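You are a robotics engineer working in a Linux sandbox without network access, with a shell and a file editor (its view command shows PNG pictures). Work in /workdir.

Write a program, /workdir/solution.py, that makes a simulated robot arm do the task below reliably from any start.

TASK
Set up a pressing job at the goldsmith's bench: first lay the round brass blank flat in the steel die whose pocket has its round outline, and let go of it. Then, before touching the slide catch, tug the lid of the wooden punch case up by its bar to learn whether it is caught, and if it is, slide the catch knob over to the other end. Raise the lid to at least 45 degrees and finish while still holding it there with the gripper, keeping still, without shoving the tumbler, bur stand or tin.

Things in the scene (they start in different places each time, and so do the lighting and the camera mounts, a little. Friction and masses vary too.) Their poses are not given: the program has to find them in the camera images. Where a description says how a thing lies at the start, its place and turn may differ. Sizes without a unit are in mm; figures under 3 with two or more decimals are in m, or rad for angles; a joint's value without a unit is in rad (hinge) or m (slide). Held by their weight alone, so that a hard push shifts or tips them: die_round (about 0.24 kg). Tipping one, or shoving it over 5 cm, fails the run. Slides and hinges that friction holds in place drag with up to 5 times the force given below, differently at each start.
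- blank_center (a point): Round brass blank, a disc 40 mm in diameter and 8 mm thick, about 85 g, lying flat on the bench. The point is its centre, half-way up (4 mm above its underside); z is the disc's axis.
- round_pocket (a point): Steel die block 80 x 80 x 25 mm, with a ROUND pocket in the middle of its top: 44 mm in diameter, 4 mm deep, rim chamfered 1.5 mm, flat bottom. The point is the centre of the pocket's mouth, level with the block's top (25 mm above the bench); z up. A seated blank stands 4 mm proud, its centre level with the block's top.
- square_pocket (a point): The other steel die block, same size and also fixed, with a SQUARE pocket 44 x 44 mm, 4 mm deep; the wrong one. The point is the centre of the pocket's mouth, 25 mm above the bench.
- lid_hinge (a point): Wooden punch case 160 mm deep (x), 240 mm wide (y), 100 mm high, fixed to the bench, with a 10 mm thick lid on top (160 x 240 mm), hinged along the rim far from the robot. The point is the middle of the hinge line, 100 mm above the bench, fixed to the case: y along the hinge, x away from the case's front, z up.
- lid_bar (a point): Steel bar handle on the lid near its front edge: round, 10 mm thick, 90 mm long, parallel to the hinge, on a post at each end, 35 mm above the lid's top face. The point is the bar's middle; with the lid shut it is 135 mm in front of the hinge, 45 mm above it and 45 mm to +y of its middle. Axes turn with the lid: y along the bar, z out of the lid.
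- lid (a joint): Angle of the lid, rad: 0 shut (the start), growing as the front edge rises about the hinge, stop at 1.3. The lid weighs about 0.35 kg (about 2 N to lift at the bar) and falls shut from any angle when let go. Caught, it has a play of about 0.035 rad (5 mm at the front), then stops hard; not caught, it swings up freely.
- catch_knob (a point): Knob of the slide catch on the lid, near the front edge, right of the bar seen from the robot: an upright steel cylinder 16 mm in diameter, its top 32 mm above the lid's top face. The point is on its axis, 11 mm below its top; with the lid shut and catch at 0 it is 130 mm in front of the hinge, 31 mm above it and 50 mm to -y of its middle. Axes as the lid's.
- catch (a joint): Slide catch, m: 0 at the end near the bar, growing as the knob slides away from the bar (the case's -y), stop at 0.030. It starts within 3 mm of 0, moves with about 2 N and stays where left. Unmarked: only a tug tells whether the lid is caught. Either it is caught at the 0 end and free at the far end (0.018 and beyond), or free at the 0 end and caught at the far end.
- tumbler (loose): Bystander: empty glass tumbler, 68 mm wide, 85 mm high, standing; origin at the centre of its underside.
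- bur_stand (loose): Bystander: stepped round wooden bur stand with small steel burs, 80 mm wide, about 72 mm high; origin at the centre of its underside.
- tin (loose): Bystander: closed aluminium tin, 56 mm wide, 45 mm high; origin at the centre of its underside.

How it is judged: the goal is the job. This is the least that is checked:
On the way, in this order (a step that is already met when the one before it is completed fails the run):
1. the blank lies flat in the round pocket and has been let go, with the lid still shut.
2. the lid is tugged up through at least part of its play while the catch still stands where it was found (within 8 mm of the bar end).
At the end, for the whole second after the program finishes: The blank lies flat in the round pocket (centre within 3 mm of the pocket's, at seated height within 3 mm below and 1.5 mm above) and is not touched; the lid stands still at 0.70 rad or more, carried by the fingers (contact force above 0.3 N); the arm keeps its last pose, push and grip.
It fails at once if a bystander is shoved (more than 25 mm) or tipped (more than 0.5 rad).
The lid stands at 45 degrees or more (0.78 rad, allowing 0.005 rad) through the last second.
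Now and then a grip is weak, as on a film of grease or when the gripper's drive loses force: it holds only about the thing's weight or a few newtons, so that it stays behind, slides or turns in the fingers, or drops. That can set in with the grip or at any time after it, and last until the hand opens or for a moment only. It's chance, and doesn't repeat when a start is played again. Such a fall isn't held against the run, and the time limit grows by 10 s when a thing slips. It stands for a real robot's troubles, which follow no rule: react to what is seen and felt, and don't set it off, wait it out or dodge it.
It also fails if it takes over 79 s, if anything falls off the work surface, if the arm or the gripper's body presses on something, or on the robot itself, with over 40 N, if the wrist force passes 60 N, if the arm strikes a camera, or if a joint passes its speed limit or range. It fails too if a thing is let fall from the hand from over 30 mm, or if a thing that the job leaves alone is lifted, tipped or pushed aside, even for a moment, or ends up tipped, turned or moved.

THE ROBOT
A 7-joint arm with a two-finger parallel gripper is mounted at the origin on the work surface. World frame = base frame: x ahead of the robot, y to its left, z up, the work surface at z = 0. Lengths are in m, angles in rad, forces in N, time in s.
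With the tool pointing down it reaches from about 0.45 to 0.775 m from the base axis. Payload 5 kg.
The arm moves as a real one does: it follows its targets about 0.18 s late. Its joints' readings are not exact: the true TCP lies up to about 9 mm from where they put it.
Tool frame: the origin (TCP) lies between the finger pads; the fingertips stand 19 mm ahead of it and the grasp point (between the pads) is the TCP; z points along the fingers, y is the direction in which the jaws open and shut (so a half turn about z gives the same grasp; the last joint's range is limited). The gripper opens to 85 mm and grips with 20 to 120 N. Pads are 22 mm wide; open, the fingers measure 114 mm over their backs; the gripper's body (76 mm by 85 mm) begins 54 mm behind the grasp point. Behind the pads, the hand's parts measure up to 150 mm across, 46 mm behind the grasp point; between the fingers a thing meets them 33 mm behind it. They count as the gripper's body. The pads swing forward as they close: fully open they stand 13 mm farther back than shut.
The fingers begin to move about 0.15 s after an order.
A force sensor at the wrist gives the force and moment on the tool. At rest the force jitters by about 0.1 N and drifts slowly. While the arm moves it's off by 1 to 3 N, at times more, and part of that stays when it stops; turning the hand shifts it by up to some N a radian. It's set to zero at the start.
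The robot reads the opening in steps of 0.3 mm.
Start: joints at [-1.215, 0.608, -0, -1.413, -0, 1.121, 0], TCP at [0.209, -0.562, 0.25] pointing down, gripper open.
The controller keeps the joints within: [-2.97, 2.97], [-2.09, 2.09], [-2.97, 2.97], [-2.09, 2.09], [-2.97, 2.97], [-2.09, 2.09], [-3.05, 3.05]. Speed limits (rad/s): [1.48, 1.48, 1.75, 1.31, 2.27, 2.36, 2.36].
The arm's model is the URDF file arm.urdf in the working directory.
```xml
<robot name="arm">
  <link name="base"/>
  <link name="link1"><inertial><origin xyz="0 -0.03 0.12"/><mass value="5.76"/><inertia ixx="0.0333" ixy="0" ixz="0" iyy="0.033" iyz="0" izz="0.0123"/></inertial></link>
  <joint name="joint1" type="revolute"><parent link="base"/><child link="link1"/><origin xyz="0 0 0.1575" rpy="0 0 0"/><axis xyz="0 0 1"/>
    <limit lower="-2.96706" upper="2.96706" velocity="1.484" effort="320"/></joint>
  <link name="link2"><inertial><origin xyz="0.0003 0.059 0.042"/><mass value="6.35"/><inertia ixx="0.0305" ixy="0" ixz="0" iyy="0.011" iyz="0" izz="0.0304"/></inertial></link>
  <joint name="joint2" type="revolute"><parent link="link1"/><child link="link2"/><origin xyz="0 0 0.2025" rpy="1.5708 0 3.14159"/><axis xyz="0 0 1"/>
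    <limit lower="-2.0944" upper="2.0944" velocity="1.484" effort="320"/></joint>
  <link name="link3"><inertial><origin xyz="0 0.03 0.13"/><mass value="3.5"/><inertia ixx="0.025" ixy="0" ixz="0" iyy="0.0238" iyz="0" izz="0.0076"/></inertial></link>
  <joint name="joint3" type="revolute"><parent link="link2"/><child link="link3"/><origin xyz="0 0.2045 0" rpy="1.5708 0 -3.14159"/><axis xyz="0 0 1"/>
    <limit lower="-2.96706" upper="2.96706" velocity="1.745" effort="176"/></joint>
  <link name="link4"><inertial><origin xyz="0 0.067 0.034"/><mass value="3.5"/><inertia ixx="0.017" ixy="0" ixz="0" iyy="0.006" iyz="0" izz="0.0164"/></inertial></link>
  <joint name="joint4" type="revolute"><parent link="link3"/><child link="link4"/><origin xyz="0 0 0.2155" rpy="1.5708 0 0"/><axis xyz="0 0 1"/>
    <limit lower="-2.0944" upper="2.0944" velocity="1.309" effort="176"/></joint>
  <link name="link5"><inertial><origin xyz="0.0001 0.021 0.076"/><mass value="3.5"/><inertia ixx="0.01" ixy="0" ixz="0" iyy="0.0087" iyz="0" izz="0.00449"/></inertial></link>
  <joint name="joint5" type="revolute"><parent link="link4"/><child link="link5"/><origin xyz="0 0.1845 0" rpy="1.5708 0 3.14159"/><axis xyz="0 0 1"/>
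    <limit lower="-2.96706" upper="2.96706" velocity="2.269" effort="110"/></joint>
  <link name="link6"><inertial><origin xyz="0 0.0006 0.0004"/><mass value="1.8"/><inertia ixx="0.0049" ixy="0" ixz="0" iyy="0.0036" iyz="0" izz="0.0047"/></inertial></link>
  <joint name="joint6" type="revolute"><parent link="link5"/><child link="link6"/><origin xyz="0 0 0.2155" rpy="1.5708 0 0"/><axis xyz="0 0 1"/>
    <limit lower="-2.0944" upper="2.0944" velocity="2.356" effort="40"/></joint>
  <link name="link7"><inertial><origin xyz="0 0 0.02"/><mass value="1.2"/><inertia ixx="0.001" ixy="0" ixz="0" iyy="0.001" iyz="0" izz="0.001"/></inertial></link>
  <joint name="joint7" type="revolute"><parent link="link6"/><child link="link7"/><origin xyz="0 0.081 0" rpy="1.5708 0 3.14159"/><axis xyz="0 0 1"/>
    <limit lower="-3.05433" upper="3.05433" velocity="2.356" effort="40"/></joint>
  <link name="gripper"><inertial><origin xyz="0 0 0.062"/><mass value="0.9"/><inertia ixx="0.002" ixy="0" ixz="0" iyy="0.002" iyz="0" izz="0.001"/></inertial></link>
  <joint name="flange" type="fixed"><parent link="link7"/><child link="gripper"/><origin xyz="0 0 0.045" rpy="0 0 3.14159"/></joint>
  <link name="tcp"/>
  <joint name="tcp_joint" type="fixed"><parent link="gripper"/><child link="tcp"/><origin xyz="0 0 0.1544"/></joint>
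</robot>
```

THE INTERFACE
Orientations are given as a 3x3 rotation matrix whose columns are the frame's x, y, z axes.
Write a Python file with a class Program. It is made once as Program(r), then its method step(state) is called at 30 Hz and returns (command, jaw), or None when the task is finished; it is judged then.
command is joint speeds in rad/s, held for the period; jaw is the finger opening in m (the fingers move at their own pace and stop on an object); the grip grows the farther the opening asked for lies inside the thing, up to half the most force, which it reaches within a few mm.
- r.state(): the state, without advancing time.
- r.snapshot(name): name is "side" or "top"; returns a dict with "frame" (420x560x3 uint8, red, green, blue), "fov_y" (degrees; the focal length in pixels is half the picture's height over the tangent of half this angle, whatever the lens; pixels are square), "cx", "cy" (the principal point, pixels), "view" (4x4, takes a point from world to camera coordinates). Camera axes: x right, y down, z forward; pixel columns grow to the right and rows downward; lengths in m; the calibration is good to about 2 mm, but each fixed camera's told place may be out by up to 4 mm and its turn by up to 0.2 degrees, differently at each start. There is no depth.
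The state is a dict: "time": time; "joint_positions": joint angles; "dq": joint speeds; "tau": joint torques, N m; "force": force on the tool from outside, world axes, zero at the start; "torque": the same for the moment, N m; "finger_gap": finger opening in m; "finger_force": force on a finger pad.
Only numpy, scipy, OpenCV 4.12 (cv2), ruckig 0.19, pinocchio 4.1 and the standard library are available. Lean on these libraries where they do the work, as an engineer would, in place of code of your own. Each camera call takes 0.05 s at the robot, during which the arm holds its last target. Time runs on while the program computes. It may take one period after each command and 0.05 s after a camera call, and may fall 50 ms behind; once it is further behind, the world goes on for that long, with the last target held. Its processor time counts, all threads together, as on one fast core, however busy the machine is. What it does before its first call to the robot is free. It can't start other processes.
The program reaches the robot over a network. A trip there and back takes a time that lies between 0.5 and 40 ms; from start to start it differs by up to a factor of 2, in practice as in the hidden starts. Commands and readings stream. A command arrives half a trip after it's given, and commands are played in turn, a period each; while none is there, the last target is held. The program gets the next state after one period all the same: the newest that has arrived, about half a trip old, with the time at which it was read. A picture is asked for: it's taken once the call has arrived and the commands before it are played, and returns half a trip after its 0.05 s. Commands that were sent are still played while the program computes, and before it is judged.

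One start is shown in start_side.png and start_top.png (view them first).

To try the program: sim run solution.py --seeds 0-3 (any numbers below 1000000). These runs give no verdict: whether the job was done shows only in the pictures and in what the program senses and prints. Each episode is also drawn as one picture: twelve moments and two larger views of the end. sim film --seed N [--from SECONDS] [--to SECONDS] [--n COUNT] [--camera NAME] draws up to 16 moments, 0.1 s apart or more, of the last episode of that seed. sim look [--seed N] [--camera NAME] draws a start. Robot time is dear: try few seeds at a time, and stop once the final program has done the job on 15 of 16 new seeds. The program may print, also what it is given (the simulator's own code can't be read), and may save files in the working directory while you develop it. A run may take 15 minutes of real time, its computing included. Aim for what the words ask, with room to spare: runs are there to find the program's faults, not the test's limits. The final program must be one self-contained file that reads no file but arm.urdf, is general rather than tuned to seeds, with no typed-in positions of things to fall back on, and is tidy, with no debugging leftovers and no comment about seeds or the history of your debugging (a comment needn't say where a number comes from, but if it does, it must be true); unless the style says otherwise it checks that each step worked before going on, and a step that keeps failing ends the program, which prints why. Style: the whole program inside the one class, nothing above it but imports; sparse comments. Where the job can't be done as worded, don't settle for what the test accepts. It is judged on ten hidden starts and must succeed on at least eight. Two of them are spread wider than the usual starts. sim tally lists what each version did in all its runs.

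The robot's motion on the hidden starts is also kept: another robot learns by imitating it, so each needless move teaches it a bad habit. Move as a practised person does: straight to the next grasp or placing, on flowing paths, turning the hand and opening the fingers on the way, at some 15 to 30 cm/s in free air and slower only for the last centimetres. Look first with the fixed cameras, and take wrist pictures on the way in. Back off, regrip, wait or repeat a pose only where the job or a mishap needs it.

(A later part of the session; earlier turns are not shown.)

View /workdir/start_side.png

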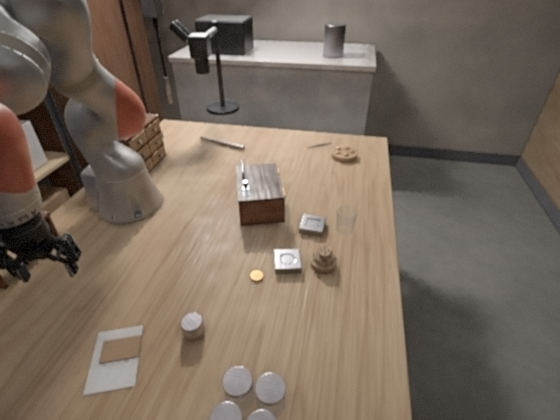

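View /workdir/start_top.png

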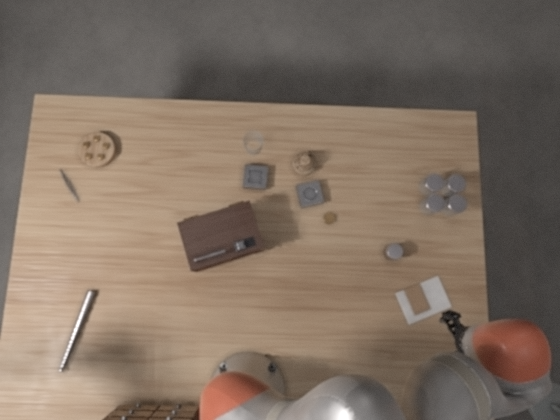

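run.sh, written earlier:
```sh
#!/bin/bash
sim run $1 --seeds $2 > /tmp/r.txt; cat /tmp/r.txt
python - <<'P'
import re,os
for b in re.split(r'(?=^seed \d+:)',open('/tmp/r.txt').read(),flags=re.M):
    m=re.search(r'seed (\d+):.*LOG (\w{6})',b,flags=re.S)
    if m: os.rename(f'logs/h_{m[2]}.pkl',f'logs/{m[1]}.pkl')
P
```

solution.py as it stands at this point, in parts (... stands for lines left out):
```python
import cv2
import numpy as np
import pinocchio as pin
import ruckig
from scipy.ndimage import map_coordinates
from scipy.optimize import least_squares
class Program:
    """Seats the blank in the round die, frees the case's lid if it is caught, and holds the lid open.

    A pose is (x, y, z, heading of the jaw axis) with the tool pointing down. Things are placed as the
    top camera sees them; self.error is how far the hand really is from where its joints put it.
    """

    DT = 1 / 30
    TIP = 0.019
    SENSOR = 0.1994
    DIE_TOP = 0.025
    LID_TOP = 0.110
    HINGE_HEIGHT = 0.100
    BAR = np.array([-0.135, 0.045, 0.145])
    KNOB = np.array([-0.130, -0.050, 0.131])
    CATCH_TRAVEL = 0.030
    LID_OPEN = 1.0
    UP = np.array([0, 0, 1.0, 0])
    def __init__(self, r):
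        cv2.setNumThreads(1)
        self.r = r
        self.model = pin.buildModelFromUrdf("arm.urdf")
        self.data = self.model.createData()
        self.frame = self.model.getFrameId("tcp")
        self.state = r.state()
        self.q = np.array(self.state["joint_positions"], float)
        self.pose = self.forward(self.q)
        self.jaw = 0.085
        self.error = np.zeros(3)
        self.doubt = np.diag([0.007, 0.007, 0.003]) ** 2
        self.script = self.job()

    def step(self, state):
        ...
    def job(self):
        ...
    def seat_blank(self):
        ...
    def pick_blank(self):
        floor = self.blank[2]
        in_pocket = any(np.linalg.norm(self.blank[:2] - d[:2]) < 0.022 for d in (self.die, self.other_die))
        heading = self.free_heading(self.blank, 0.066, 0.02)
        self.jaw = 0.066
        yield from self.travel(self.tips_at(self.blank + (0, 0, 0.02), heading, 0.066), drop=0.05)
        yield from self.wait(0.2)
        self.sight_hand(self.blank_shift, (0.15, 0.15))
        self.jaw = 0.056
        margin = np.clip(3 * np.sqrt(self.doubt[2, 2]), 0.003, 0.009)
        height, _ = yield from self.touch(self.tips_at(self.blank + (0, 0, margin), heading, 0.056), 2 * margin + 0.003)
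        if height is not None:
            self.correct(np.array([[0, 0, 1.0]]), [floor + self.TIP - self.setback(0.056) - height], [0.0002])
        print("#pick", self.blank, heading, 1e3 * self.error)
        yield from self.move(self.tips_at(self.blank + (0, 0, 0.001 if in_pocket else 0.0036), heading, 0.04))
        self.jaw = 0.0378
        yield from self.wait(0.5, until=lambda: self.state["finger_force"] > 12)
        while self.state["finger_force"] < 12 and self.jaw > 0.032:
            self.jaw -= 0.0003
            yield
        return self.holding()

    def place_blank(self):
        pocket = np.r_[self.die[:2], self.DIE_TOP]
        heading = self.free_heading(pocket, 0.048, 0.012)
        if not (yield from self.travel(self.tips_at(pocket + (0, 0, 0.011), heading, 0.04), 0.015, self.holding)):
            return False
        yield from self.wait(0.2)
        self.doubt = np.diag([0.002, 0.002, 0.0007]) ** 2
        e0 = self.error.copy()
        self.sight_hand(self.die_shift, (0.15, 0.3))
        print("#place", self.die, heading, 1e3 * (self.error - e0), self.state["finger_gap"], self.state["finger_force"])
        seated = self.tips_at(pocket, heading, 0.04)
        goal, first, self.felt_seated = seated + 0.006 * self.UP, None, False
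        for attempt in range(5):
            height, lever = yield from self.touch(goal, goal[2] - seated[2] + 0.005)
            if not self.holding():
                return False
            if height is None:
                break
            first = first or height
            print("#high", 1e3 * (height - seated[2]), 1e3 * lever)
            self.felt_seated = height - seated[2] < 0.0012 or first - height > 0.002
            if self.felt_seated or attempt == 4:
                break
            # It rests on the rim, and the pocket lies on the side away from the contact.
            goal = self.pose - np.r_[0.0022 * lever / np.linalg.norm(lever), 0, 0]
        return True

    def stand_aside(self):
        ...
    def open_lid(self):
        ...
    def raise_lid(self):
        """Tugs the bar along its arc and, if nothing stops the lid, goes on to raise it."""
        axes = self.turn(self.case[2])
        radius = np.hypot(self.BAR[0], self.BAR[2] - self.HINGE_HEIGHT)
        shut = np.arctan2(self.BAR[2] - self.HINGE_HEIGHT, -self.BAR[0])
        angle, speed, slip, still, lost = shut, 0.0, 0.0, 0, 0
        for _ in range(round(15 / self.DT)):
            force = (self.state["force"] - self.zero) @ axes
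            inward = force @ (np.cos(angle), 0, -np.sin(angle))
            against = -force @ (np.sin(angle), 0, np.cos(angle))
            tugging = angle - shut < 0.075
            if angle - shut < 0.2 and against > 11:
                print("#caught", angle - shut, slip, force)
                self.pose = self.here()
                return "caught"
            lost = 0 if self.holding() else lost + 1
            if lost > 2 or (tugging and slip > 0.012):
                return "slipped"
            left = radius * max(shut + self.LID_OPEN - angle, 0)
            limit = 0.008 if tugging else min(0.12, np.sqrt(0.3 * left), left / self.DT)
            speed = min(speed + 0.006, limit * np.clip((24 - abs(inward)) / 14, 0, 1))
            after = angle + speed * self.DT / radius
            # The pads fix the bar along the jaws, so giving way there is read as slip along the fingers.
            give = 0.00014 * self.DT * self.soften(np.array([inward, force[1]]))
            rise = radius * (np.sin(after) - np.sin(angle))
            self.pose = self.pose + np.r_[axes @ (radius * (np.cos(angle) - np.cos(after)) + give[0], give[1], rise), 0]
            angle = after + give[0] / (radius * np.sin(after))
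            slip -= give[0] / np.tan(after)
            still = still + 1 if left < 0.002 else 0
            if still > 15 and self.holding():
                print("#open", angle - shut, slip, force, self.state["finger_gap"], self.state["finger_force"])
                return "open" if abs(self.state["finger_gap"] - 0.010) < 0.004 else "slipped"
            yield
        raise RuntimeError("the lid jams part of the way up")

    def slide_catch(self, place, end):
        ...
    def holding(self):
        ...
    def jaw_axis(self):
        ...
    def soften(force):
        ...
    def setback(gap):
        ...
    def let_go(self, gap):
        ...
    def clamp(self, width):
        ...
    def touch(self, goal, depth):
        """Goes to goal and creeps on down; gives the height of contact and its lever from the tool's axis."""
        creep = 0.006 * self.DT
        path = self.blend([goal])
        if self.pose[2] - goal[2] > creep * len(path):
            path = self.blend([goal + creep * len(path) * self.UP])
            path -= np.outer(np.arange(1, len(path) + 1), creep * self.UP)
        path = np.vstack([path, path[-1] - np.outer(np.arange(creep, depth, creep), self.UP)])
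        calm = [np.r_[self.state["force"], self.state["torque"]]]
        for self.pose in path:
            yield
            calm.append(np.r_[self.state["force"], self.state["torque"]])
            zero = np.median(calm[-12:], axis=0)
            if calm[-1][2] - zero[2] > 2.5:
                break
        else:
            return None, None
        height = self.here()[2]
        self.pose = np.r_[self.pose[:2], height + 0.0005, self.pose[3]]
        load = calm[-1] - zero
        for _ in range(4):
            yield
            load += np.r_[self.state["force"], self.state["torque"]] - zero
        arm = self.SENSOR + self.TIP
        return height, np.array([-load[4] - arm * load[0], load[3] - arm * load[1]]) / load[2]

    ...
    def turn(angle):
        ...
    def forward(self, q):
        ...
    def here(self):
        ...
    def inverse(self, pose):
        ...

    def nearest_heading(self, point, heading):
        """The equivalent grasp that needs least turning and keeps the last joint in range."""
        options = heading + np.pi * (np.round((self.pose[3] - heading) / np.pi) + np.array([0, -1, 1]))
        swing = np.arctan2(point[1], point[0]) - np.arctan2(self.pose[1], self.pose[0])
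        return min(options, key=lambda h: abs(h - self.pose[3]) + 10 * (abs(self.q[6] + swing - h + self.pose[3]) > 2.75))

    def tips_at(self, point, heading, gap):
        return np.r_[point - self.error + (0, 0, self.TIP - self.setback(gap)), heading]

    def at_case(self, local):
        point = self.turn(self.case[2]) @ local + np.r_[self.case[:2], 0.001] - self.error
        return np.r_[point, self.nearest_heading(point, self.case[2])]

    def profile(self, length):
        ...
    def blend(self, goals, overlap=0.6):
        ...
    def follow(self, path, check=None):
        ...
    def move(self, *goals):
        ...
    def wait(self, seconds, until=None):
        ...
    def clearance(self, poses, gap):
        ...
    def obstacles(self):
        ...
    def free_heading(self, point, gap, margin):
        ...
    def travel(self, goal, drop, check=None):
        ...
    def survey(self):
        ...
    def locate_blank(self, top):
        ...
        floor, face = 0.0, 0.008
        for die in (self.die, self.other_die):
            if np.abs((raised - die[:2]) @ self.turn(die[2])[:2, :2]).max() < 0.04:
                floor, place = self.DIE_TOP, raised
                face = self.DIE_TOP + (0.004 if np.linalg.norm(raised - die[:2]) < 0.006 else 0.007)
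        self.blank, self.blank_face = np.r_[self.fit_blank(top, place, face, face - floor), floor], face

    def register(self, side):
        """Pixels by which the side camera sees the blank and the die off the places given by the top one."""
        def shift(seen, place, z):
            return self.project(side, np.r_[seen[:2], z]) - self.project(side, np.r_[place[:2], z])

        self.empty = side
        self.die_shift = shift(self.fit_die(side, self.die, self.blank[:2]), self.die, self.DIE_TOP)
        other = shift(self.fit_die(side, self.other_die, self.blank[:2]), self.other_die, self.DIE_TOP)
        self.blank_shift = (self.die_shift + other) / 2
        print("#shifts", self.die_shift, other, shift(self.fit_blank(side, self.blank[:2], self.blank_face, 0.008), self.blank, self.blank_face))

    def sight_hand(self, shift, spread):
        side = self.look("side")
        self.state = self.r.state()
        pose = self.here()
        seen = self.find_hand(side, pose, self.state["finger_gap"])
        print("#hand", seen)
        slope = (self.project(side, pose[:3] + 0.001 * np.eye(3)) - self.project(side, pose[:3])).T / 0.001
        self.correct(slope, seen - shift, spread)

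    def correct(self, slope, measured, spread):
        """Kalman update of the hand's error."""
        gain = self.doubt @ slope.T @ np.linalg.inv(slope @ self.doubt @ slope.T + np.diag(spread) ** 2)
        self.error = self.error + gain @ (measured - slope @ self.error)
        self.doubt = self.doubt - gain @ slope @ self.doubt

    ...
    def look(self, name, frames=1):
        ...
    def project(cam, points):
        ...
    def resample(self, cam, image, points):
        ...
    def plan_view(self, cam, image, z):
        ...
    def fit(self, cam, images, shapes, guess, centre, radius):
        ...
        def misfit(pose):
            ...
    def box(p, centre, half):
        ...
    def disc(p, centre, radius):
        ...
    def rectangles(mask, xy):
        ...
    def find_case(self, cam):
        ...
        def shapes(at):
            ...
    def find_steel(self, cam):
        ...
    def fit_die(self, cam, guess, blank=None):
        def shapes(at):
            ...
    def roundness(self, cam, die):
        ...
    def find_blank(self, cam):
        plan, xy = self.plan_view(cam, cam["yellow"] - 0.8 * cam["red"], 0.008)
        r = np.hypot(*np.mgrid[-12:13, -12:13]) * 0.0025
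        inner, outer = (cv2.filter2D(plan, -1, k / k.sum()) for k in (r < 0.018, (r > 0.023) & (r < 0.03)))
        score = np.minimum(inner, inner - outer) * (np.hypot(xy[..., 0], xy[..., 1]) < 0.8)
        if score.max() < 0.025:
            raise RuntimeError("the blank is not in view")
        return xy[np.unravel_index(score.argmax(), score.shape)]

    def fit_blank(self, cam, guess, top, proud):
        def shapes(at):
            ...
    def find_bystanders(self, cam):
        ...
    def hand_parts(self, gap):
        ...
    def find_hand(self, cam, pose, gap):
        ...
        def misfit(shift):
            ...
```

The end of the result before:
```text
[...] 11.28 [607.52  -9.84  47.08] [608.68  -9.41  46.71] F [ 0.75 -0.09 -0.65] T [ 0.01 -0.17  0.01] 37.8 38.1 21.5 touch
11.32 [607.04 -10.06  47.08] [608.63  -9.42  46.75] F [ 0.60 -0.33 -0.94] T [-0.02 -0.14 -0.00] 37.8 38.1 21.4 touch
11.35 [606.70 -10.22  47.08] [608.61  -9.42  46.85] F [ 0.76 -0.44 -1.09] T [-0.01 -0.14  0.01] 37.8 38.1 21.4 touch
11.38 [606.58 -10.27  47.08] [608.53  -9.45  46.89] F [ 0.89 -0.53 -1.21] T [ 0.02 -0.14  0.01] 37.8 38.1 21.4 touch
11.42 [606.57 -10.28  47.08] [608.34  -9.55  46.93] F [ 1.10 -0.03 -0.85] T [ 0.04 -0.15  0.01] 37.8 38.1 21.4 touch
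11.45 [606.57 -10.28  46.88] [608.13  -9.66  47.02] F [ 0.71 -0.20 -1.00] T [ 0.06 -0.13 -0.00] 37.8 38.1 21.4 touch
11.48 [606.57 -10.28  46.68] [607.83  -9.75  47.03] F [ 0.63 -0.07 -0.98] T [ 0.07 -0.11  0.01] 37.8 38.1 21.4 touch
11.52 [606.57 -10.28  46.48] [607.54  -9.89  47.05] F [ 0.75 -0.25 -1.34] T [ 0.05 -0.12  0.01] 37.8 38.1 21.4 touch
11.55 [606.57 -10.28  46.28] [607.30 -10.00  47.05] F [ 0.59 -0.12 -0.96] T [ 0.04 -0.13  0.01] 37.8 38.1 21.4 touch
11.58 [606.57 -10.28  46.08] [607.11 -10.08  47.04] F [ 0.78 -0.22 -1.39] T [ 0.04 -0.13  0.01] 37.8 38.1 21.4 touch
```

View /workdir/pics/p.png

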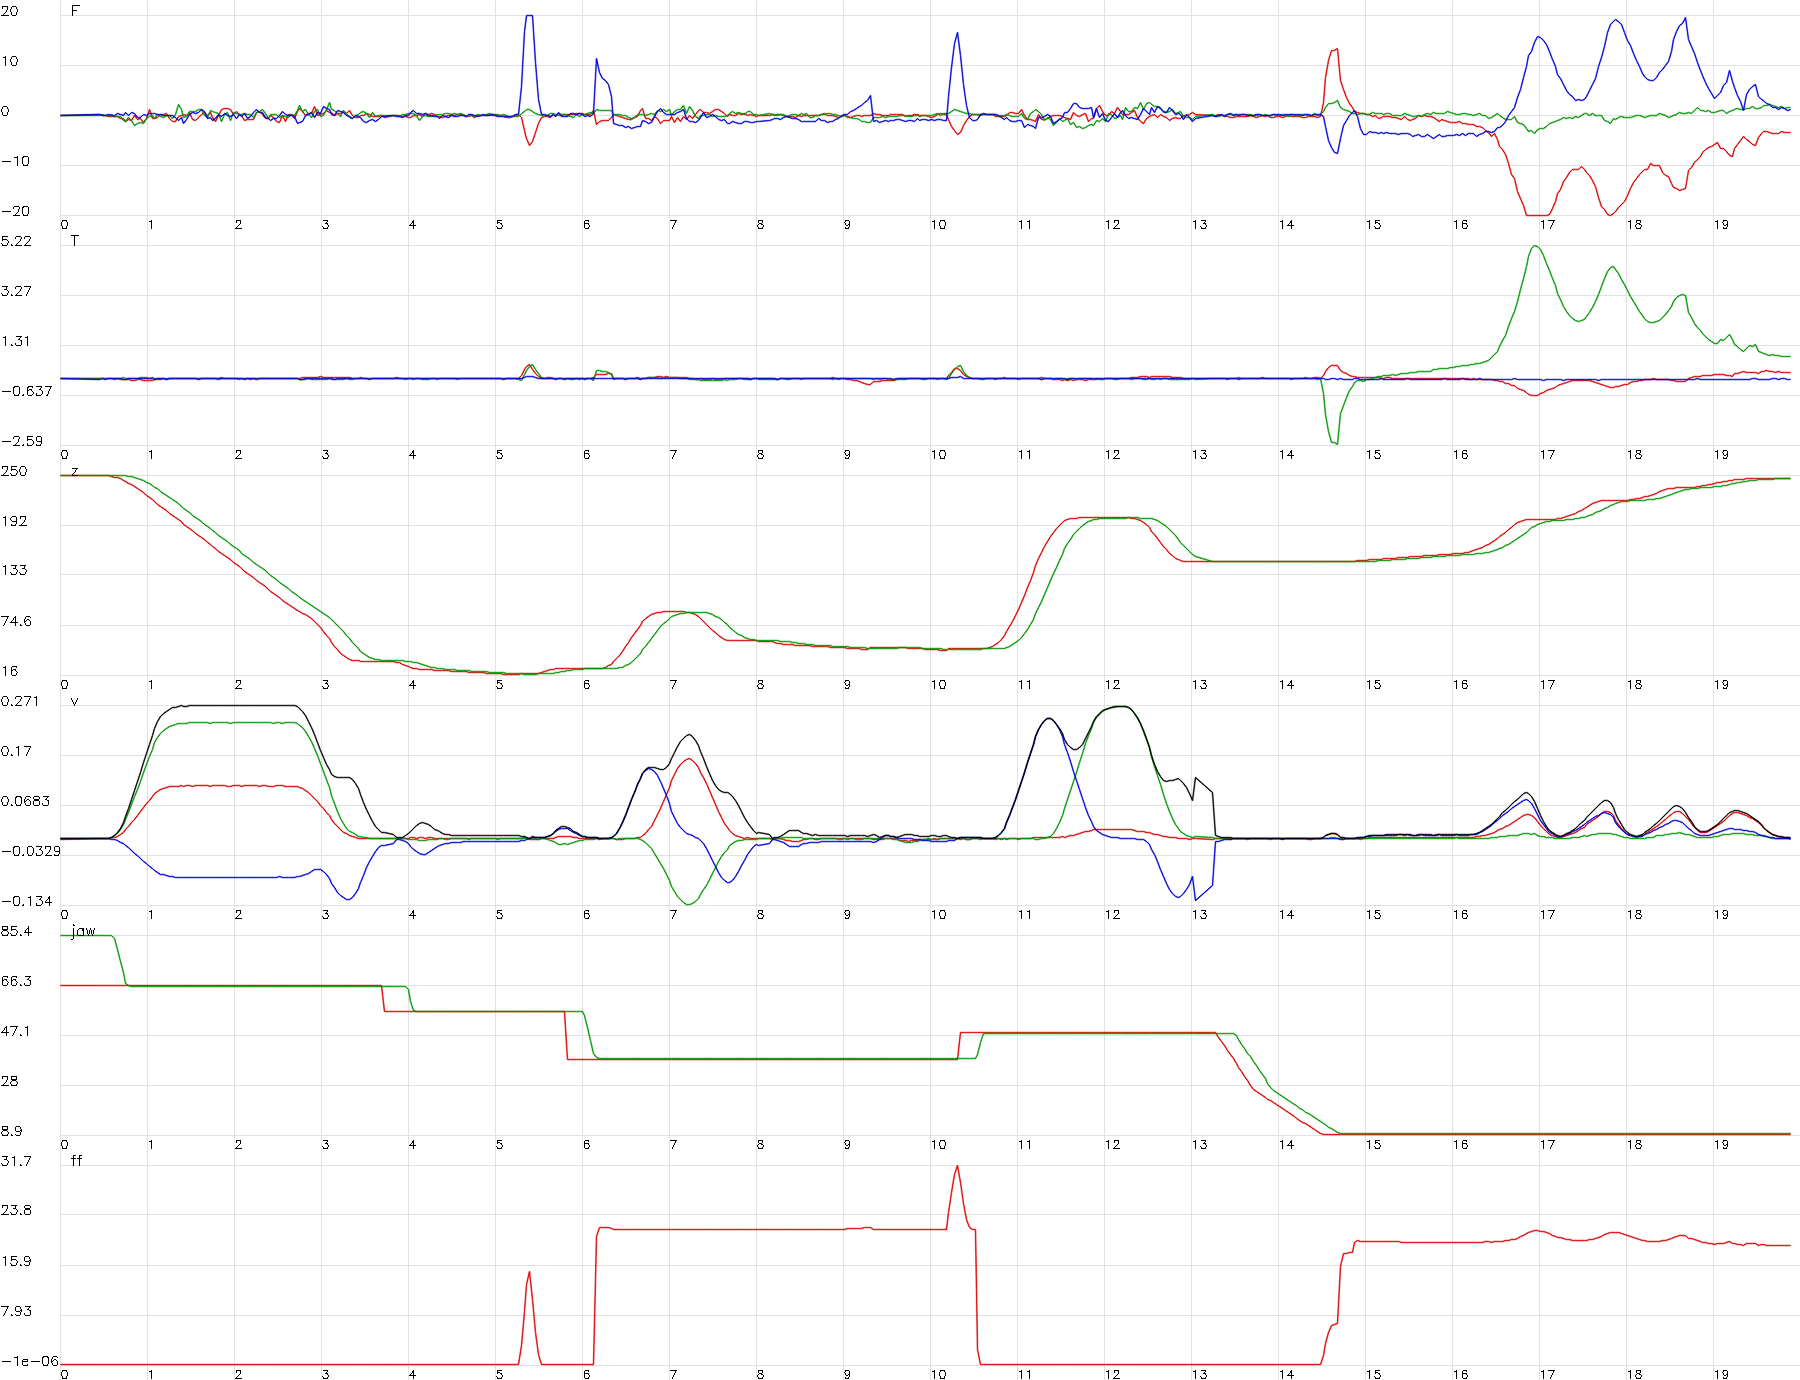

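```bash
cd /workdir; python - <<'E'
t=open('solution.py').read()
def rep(a,b):
    global t
    assert t.count(a)==1,(t.count(a),a)
    t=t.replace(a,b)
rep("""            rise = radius * (np.sin(after) - np.sin(angle))
""","""            rise = radius * (np.sin(after) - np.sin(angle)) + 0.005 * (after - angle)  # the bar rolls on the near pad
""")
rep("min(0.12, np.sqrt(0.3 * left)","min(0.1, np.sqrt(0.3 * left)")
rep("np.clip((24 - abs(inward)) / 14, 0, 1)","np.clip((30 - abs(inward)) / 16, 0, 1)")
rep("np.r_[self.case[:2], 0.001] - self.error\n        return np.r_[point, self.nearest_heading(point, self.case[2])]","np.r_[self.case[:2], 0]\n        return np.r_[self.aim(point), self.nearest_heading(point, self.case[2])]")
rep("""    def tips_at(self, point, heading, gap):
        return np.r_[point - self.error + (0, 0, self.TIP - self.setback(gap)), heading]
""","""    def sag(self, point):
        return np.array([0, 0, self.SAG * np.hypot(point[0], point[1]) ** 2])

    def aim(self, point):
        return point - self.error + self.sag(point)

    def tips_at(self, point, heading, gap):
        return np.r_[self.aim(point) + (0, 0, self.TIP - self.setback(gap)), heading]
""")
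rep("    TIP = 0.019\n","    TIP = 0.019\n    SAG = 0.009\n")
rep("""            self.correct(np.array([[0, 0, 1.0]]), [floor + self.TIP - self.setback(0.056) - height], [0.0002])""",
"""            early = height - self.tips_at(self.blank, heading, 0.056)[2]
            self.correct(np.array([[0, 0, 1.0]]), [self.error[2] - early], [0.0002])""")
rep("        floor = self.blank[2]\n","")
rep("self.sight_hand(self.blank_shift, (0.15, 0.15))","self.sight_hand((0.15, 0.15))")
rep("self.sight_hand(self.die_shift, (0.15, 0.3))","self.sight_hand((0.2, 0.3))")
a=t.index("    def register(");b=t.index("    def correct(")
t=t[:a]+'''    def register(self, side):
        """Shifts the side camera so that it agrees with the top one about the dies."""
        offsets = [(die - self.fit_die(side, die, self.blank[:2]))[:2] for die in (self.die, self.other_die)]
        print("#offsets", 1e3 * np.ravel(offsets), 1e3 * (self.blank[:2] - self.fit_blank(side, self.blank[:2], self.blank_face, 0.008)))
        self.empty, self.side_offset = side, np.r_[np.mean(offsets, axis=0), 0]

    def sight_hand(self, spread):
        side = self.look("side")
        side["eye"] = side["eye"] + self.side_offset
        self.state = self.r.state()
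        pose = self.here()
        pose[:3] -= self.sag(pose)
        slope = (self.project(side, pose[:3] + 0.001 * np.eye(3)) - self.project(side, pose[:3])).T / 0.001
        seen = self.find_hand(side, pose, self.state["finger_gap"])
        print("#hand", seen, 1e3 * np.linalg.solve(slope[:, :2], seen))
        self.correct(slope, seen, spread)

'''+t[b:]
rep("""        r = np.hypot(*np.mgrid[-12:13, -12:13]) * 0.0025
""","""        plan, xy = cv2.blur(plan, (3, 3))[::2, ::2], xy[::2, ::2]
        r = np.hypot(*np.mgrid[-6:7, -6:7]) * 0.005
""")
rep("(r > 0.023) & (r < 0.03)","(r > 0.023) & (r < 0.031)")
rep("zero[2] > 2.5:","zero[2] > 4:")
rep("""            zero = np.median(calm[-12:], axis=0)""","""            zero = np.median(calm[-30:], axis=0)""")
rep("""        self.state = r.state()
        self.q =""","""        np.set_printoptions(precision=3, suppress=True, linewidth=200)  #dbg
        self.state = r.state()
        self.q =""")
open('solution.py','w').write(t)
E
cat solution.py logger.py > dev.py; ./run.sh dev.py 3-8 | grep -v -e travel -e drawn
```

```text
seed 3: ran (30.98 s, 0.72 s of it while the program computed)
  peaks (forces smoothed over 0.04 s; joint_speed as a share of its limit): {'wrist_N': 19.41, 'joint_speed': 0.43}
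  printed:
    #offsets [-2.122 -0.099 -2.702  3.267] [-1.538 -2.377]
    #hand [-0.091 -1.735] [-2.278  6.108]
    #pick [ 0.53  -0.314  0.   ] -3.685821496842486 [-2.422  6.478 -0.487]
    #hand [-0.861 -1.268] [-3.474  4.134]
    #place [ 0.628 -0.266  0.115] -3.185821496842486 [-1.145 -1.39  -0.13 ] 0.038125 21.36932909488678
    #high -0.05544702532260526 [22.21  -0.429]
    #verify [0.697 3.236] True
    The blank lies 3 mm from the pocket's centre; picking it up again.
    #offsets [-3.011  1.267 -2.801  3.343] [-2.44   2.307]
    #hand [-1.005 -1.669] [-4.216  5.567]
    #pick [ 0.628 -0.264  0.025] -3.2020157913067884 [-4.035  5.668 -0.358]
    #hand [-0.963 -1.697] [-4.122  5.661]
    #place [ 0.627 -0.267  0.116] -3.2020157913067884 [-0.129  0.22   0.028] 0.038125 17.762449085712433
    #high 1.1393951685771535 [-10.545  -0.462]
    #verify [-1.236 -0.267] True
    #clamp 0.025925 -1.0 0.009455 17.508365213871002 [1.533 2.177 4.136]
    #open 1.0 0.0008570964316280071 [-3.113  1.983  0.531] 0.00915 18.70396614074707
    Done: the blank is seated and the lid is held open.
    LOG 10f5dc
seed 4: ran (20.34 s, 0.48 s of it while the program computed)
  peaks (forces smoothed over 0.04 s; joint_speed as a share of its limit): {'wrist_N': 23.37, 'joint_speed': 0.41}
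  printed:
    #offsets [-4.103  2.877 -3.718  0.298] [-0.84  -1.018]
    #hand [-2.45  -1.035] [-9.719  2.448]
    #pick [ 0.428 -0.191  0.   ] -2.7857217811720605 [-9.965  3.048 -0.647]
    #hand [-3.743  0.258] [-12.203  -5.148]
    #place [ 0.599 -0.037  0.337] -2.7857217811720605 [-2.696 -4.187 -0.55 ] 0.038125 21.69018030166626
    #high 2.8434476189021645 [ 8.617 12.708]
    #high -0.3042852937406998 [18.907  5.721]
    #verify [0.781 2.356] True
    #clamp 0.014029999999999999 1.0 0.009455 19.893338084220886 [-4.755 -0.245  4.466]
    #open 1.000545848264903 0.0010866270533871829 [-1.718  3.82  -3.909] 0.00915 18.20874184370041
    Done: the blank is seated and the lid is held open.
    LOG 001cf0
seed 5: ran (27.64 s, 0.62 s of it while the program computed)
  peaks (forces smoothed over 0.04 s; joint_speed as a share of its limit): {'wrist_N': 23.78, 'joint_speed': 0.48}
  printed:
    #offsets [-4.981  1.237 -4.66   2.278] [-0.059 -0.529]
    #hand [-2.244 -2.223] [-9.631  7.51 ]
    #pick [ 0.473 -0.258  0.   ] -2.785714652029068 [-9.792  7.946 -0.561]
    #hand [-2.737 -2.225] [-9.949  7.382]
    #place [ 0.599 -0.227  3.135] -2.785714652029068 [-0.258 -0.03   0.004] 0.038125 21.596631109714508
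    #high 0.13905228425215022 [19.027  7.44 ]
    #verify [1.899 0.854] True
    #clamp 0.011285 -1.0 0.009455 19.013696014881134 [ 3.975  2.385 -1.304]
    #caught 0.05179826328874426 -0.00047480635242642846 [  1.224   0.086 -12.545]
    The lid is caught; sliding the catch over.
    #clamp 0.021349999999999997 -1.0 0.01525 14.920886904001236 [2.69  2.781 3.138]
    #stop 0.030017871184977868 9.87459616265759 3.0326568523446262
    #clamp 0.010369999999999999 -1.0 0.00976 10.442049354314804 [ 3.673  1.994 -2.412]
    #open 1.000440642152235 0.0006278742435116766 [-1.687  8.977 -4.021] 0.009455 17.703638970851898
    Done: the blank is seated and the lid is held open.
    LOG 41b32c
seed 6: ran (38.66 s, 0.6 s of it while the program computed)
  peaks (forces smoothed over 0.04 s; joint_speed as a share of its limit): {'wrist_N': 22.74, 'joint_speed': 0.55}
  printed:
    #offsets [-3.761 -1.154 -2.217 -3.06 ] [-3.859 -3.966]
    #hand [-1.422 -0.552] [-5.568  1.369]
    #pick [ 0.509 -0.089  0.   ] -2.785795050840921 [-5.782  2.113 -0.675]
    #hand [-1.63   0.081] [-5.336 -2.193]
    #place [ 0.645 -0.011  1.336] -2.785795050840921 [ 0.05  -1.776 -0.284] 0.038125 21.440666019916534
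    #high 2.8307410331069316 [-19.568 -16.948]
    #high -0.244746113729849 [20.319  6.702]
    #verify [-0.78   2.962] True
    The blank lies 3 mm from the pocket's centre; picking it up again.
    #offsets [-3.966 -0.549 -1.991 -3.051] [-4.706 -0.654]
    #hand [-1.691 -0.057] [-5.707 -1.484]
    #pick [ 0.644 -0.008  0.025] -3.029393243906804 [-5.757 -0.495 -0.562]
    #hand [-1.677  0.03 ] [-5.562 -1.96 ]
    #place [ 0.645 -0.011  1.335] -3.029393243906804 [ 0.026 -0.377 -0.061] 0.038125 17.4450945854187
    #high 1.0684067859590418 [-1.324 -5.68 ]
    #verify [-2.517 -0.701] True
    #clamp 0.015555 -1.0 0.009455 18.337389528751373 [ 4.578 -0.253 -0.659]
    #caught 0.051957290059293115 -0.000495834179588691 [  1.352   0.311 -13.256]
    The lid is caught; sliding the catch over.
    #clamp 0.01586 1.0 0.015555 12.635389566421509 [-1.992 -0.195  4.359]
    #stop 0.030551204518311198 14.731310311894138 8.120344455796594
    #clamp 0.010065 -1.0 0.009455 13.861416578292847 [ 2.612  0.148 -0.413]
    #open 1.0 0.0006663892237227703 [-2.274 -3.824 -2.03 ] 0.009455 18.887836933135986
    Done: the blank is seated and the lid is held open.
    LOG 602a5a
seed 7: ran (19.77 s, 0.18 s of it while the program computed)
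  peaks (forces smoothed over 0.04 s; joint_speed as a share of its limit): {'wrist_N': 19.19, 'joint_speed': 0.47}
  printed:
    #offsets [ 0.98  -0.35   0.981 -0.833] [ 1.556 -1.678]
    #hand [-1.036 -1.772] [-4.847  5.584]
    #pick [ 0.515 -0.363  0.   ] -1.7858100527258025 [-4.924  5.782 -0.297]
    #hand [-2.172 -0.374] [-7.805  0.665]
    #place [ 0.62  -0.016  0.239] -2.6858100527258024 [-2.885 -2.675 -0.344] 0.038125 21.69984519481659
    #high 0.07828121348781025 [15.566  8.136]
    #verify [-0.662  0.811] True
    #clamp 0.01098 -1.0 0.009455 17.793669998645782 [ 4.865 -0.616 -1.301]
    #open 1.0 0.0008001767755437413 [-2.857 -1.319  0.809] 0.00915 18.566969633102417
    Done: the blank is seated and the lid is held open.
    LOG 1c28d7
seed 8: ran (27.46 s, 0.17 s of it while the program computed)
  peaks (forces smoothed over 0.04 s; joint_speed as a share of its limit): {'wrist_N': 23.02, 'joint_speed': 0.41}
  printed:
    #offsets [ 0.874  3.545 -0.119  3.084] [1.338 2.339]
    #hand [-0.273 -0.777] [-2.119  2.881]
    #pick [ 0.431 -0.275  0.   ] -2.7858665834561602 [-2.373  3.344 -0.563]
    #hand [-1.313 -0.344] [-4.612  0.61 ]
    #place [ 0.642 -0.094  0.078] -2.7858665834561602 [-2.232 -1.384 -0.131] 0.038125 21.726585924625397
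    #high -0.11124308154979862 [21.003  9.086]
    #verify [-1.912 -0.035] True
    #clamp 0.014945 -1.0 0.009455 19.037264585494995 [ 3.92   0.225 -0.132]
    #caught 0.05023262581424309 -0.00026485265312112987 [  1.679   1.158 -14.845]
    The lid is caught; sliding the catch over.
    #clamp 0.021655 -1.0 0.015555 12.41991251707077 [3.789 1.465 2.919]
    #stop 0.03268453785164452 12.979543634037844 5.470773094594353
    #clamp 0.010065 -1.0 0.009455 14.718134254217148 [1.545 0.221 0.081]
    #open 1.0 0.000688174125544452 [-2.873  8.711 -0.21 ] 0.009455 19.530353844165802
    Done: the blank is seated and the lid is held open.
    LOG b93513
6 run
```

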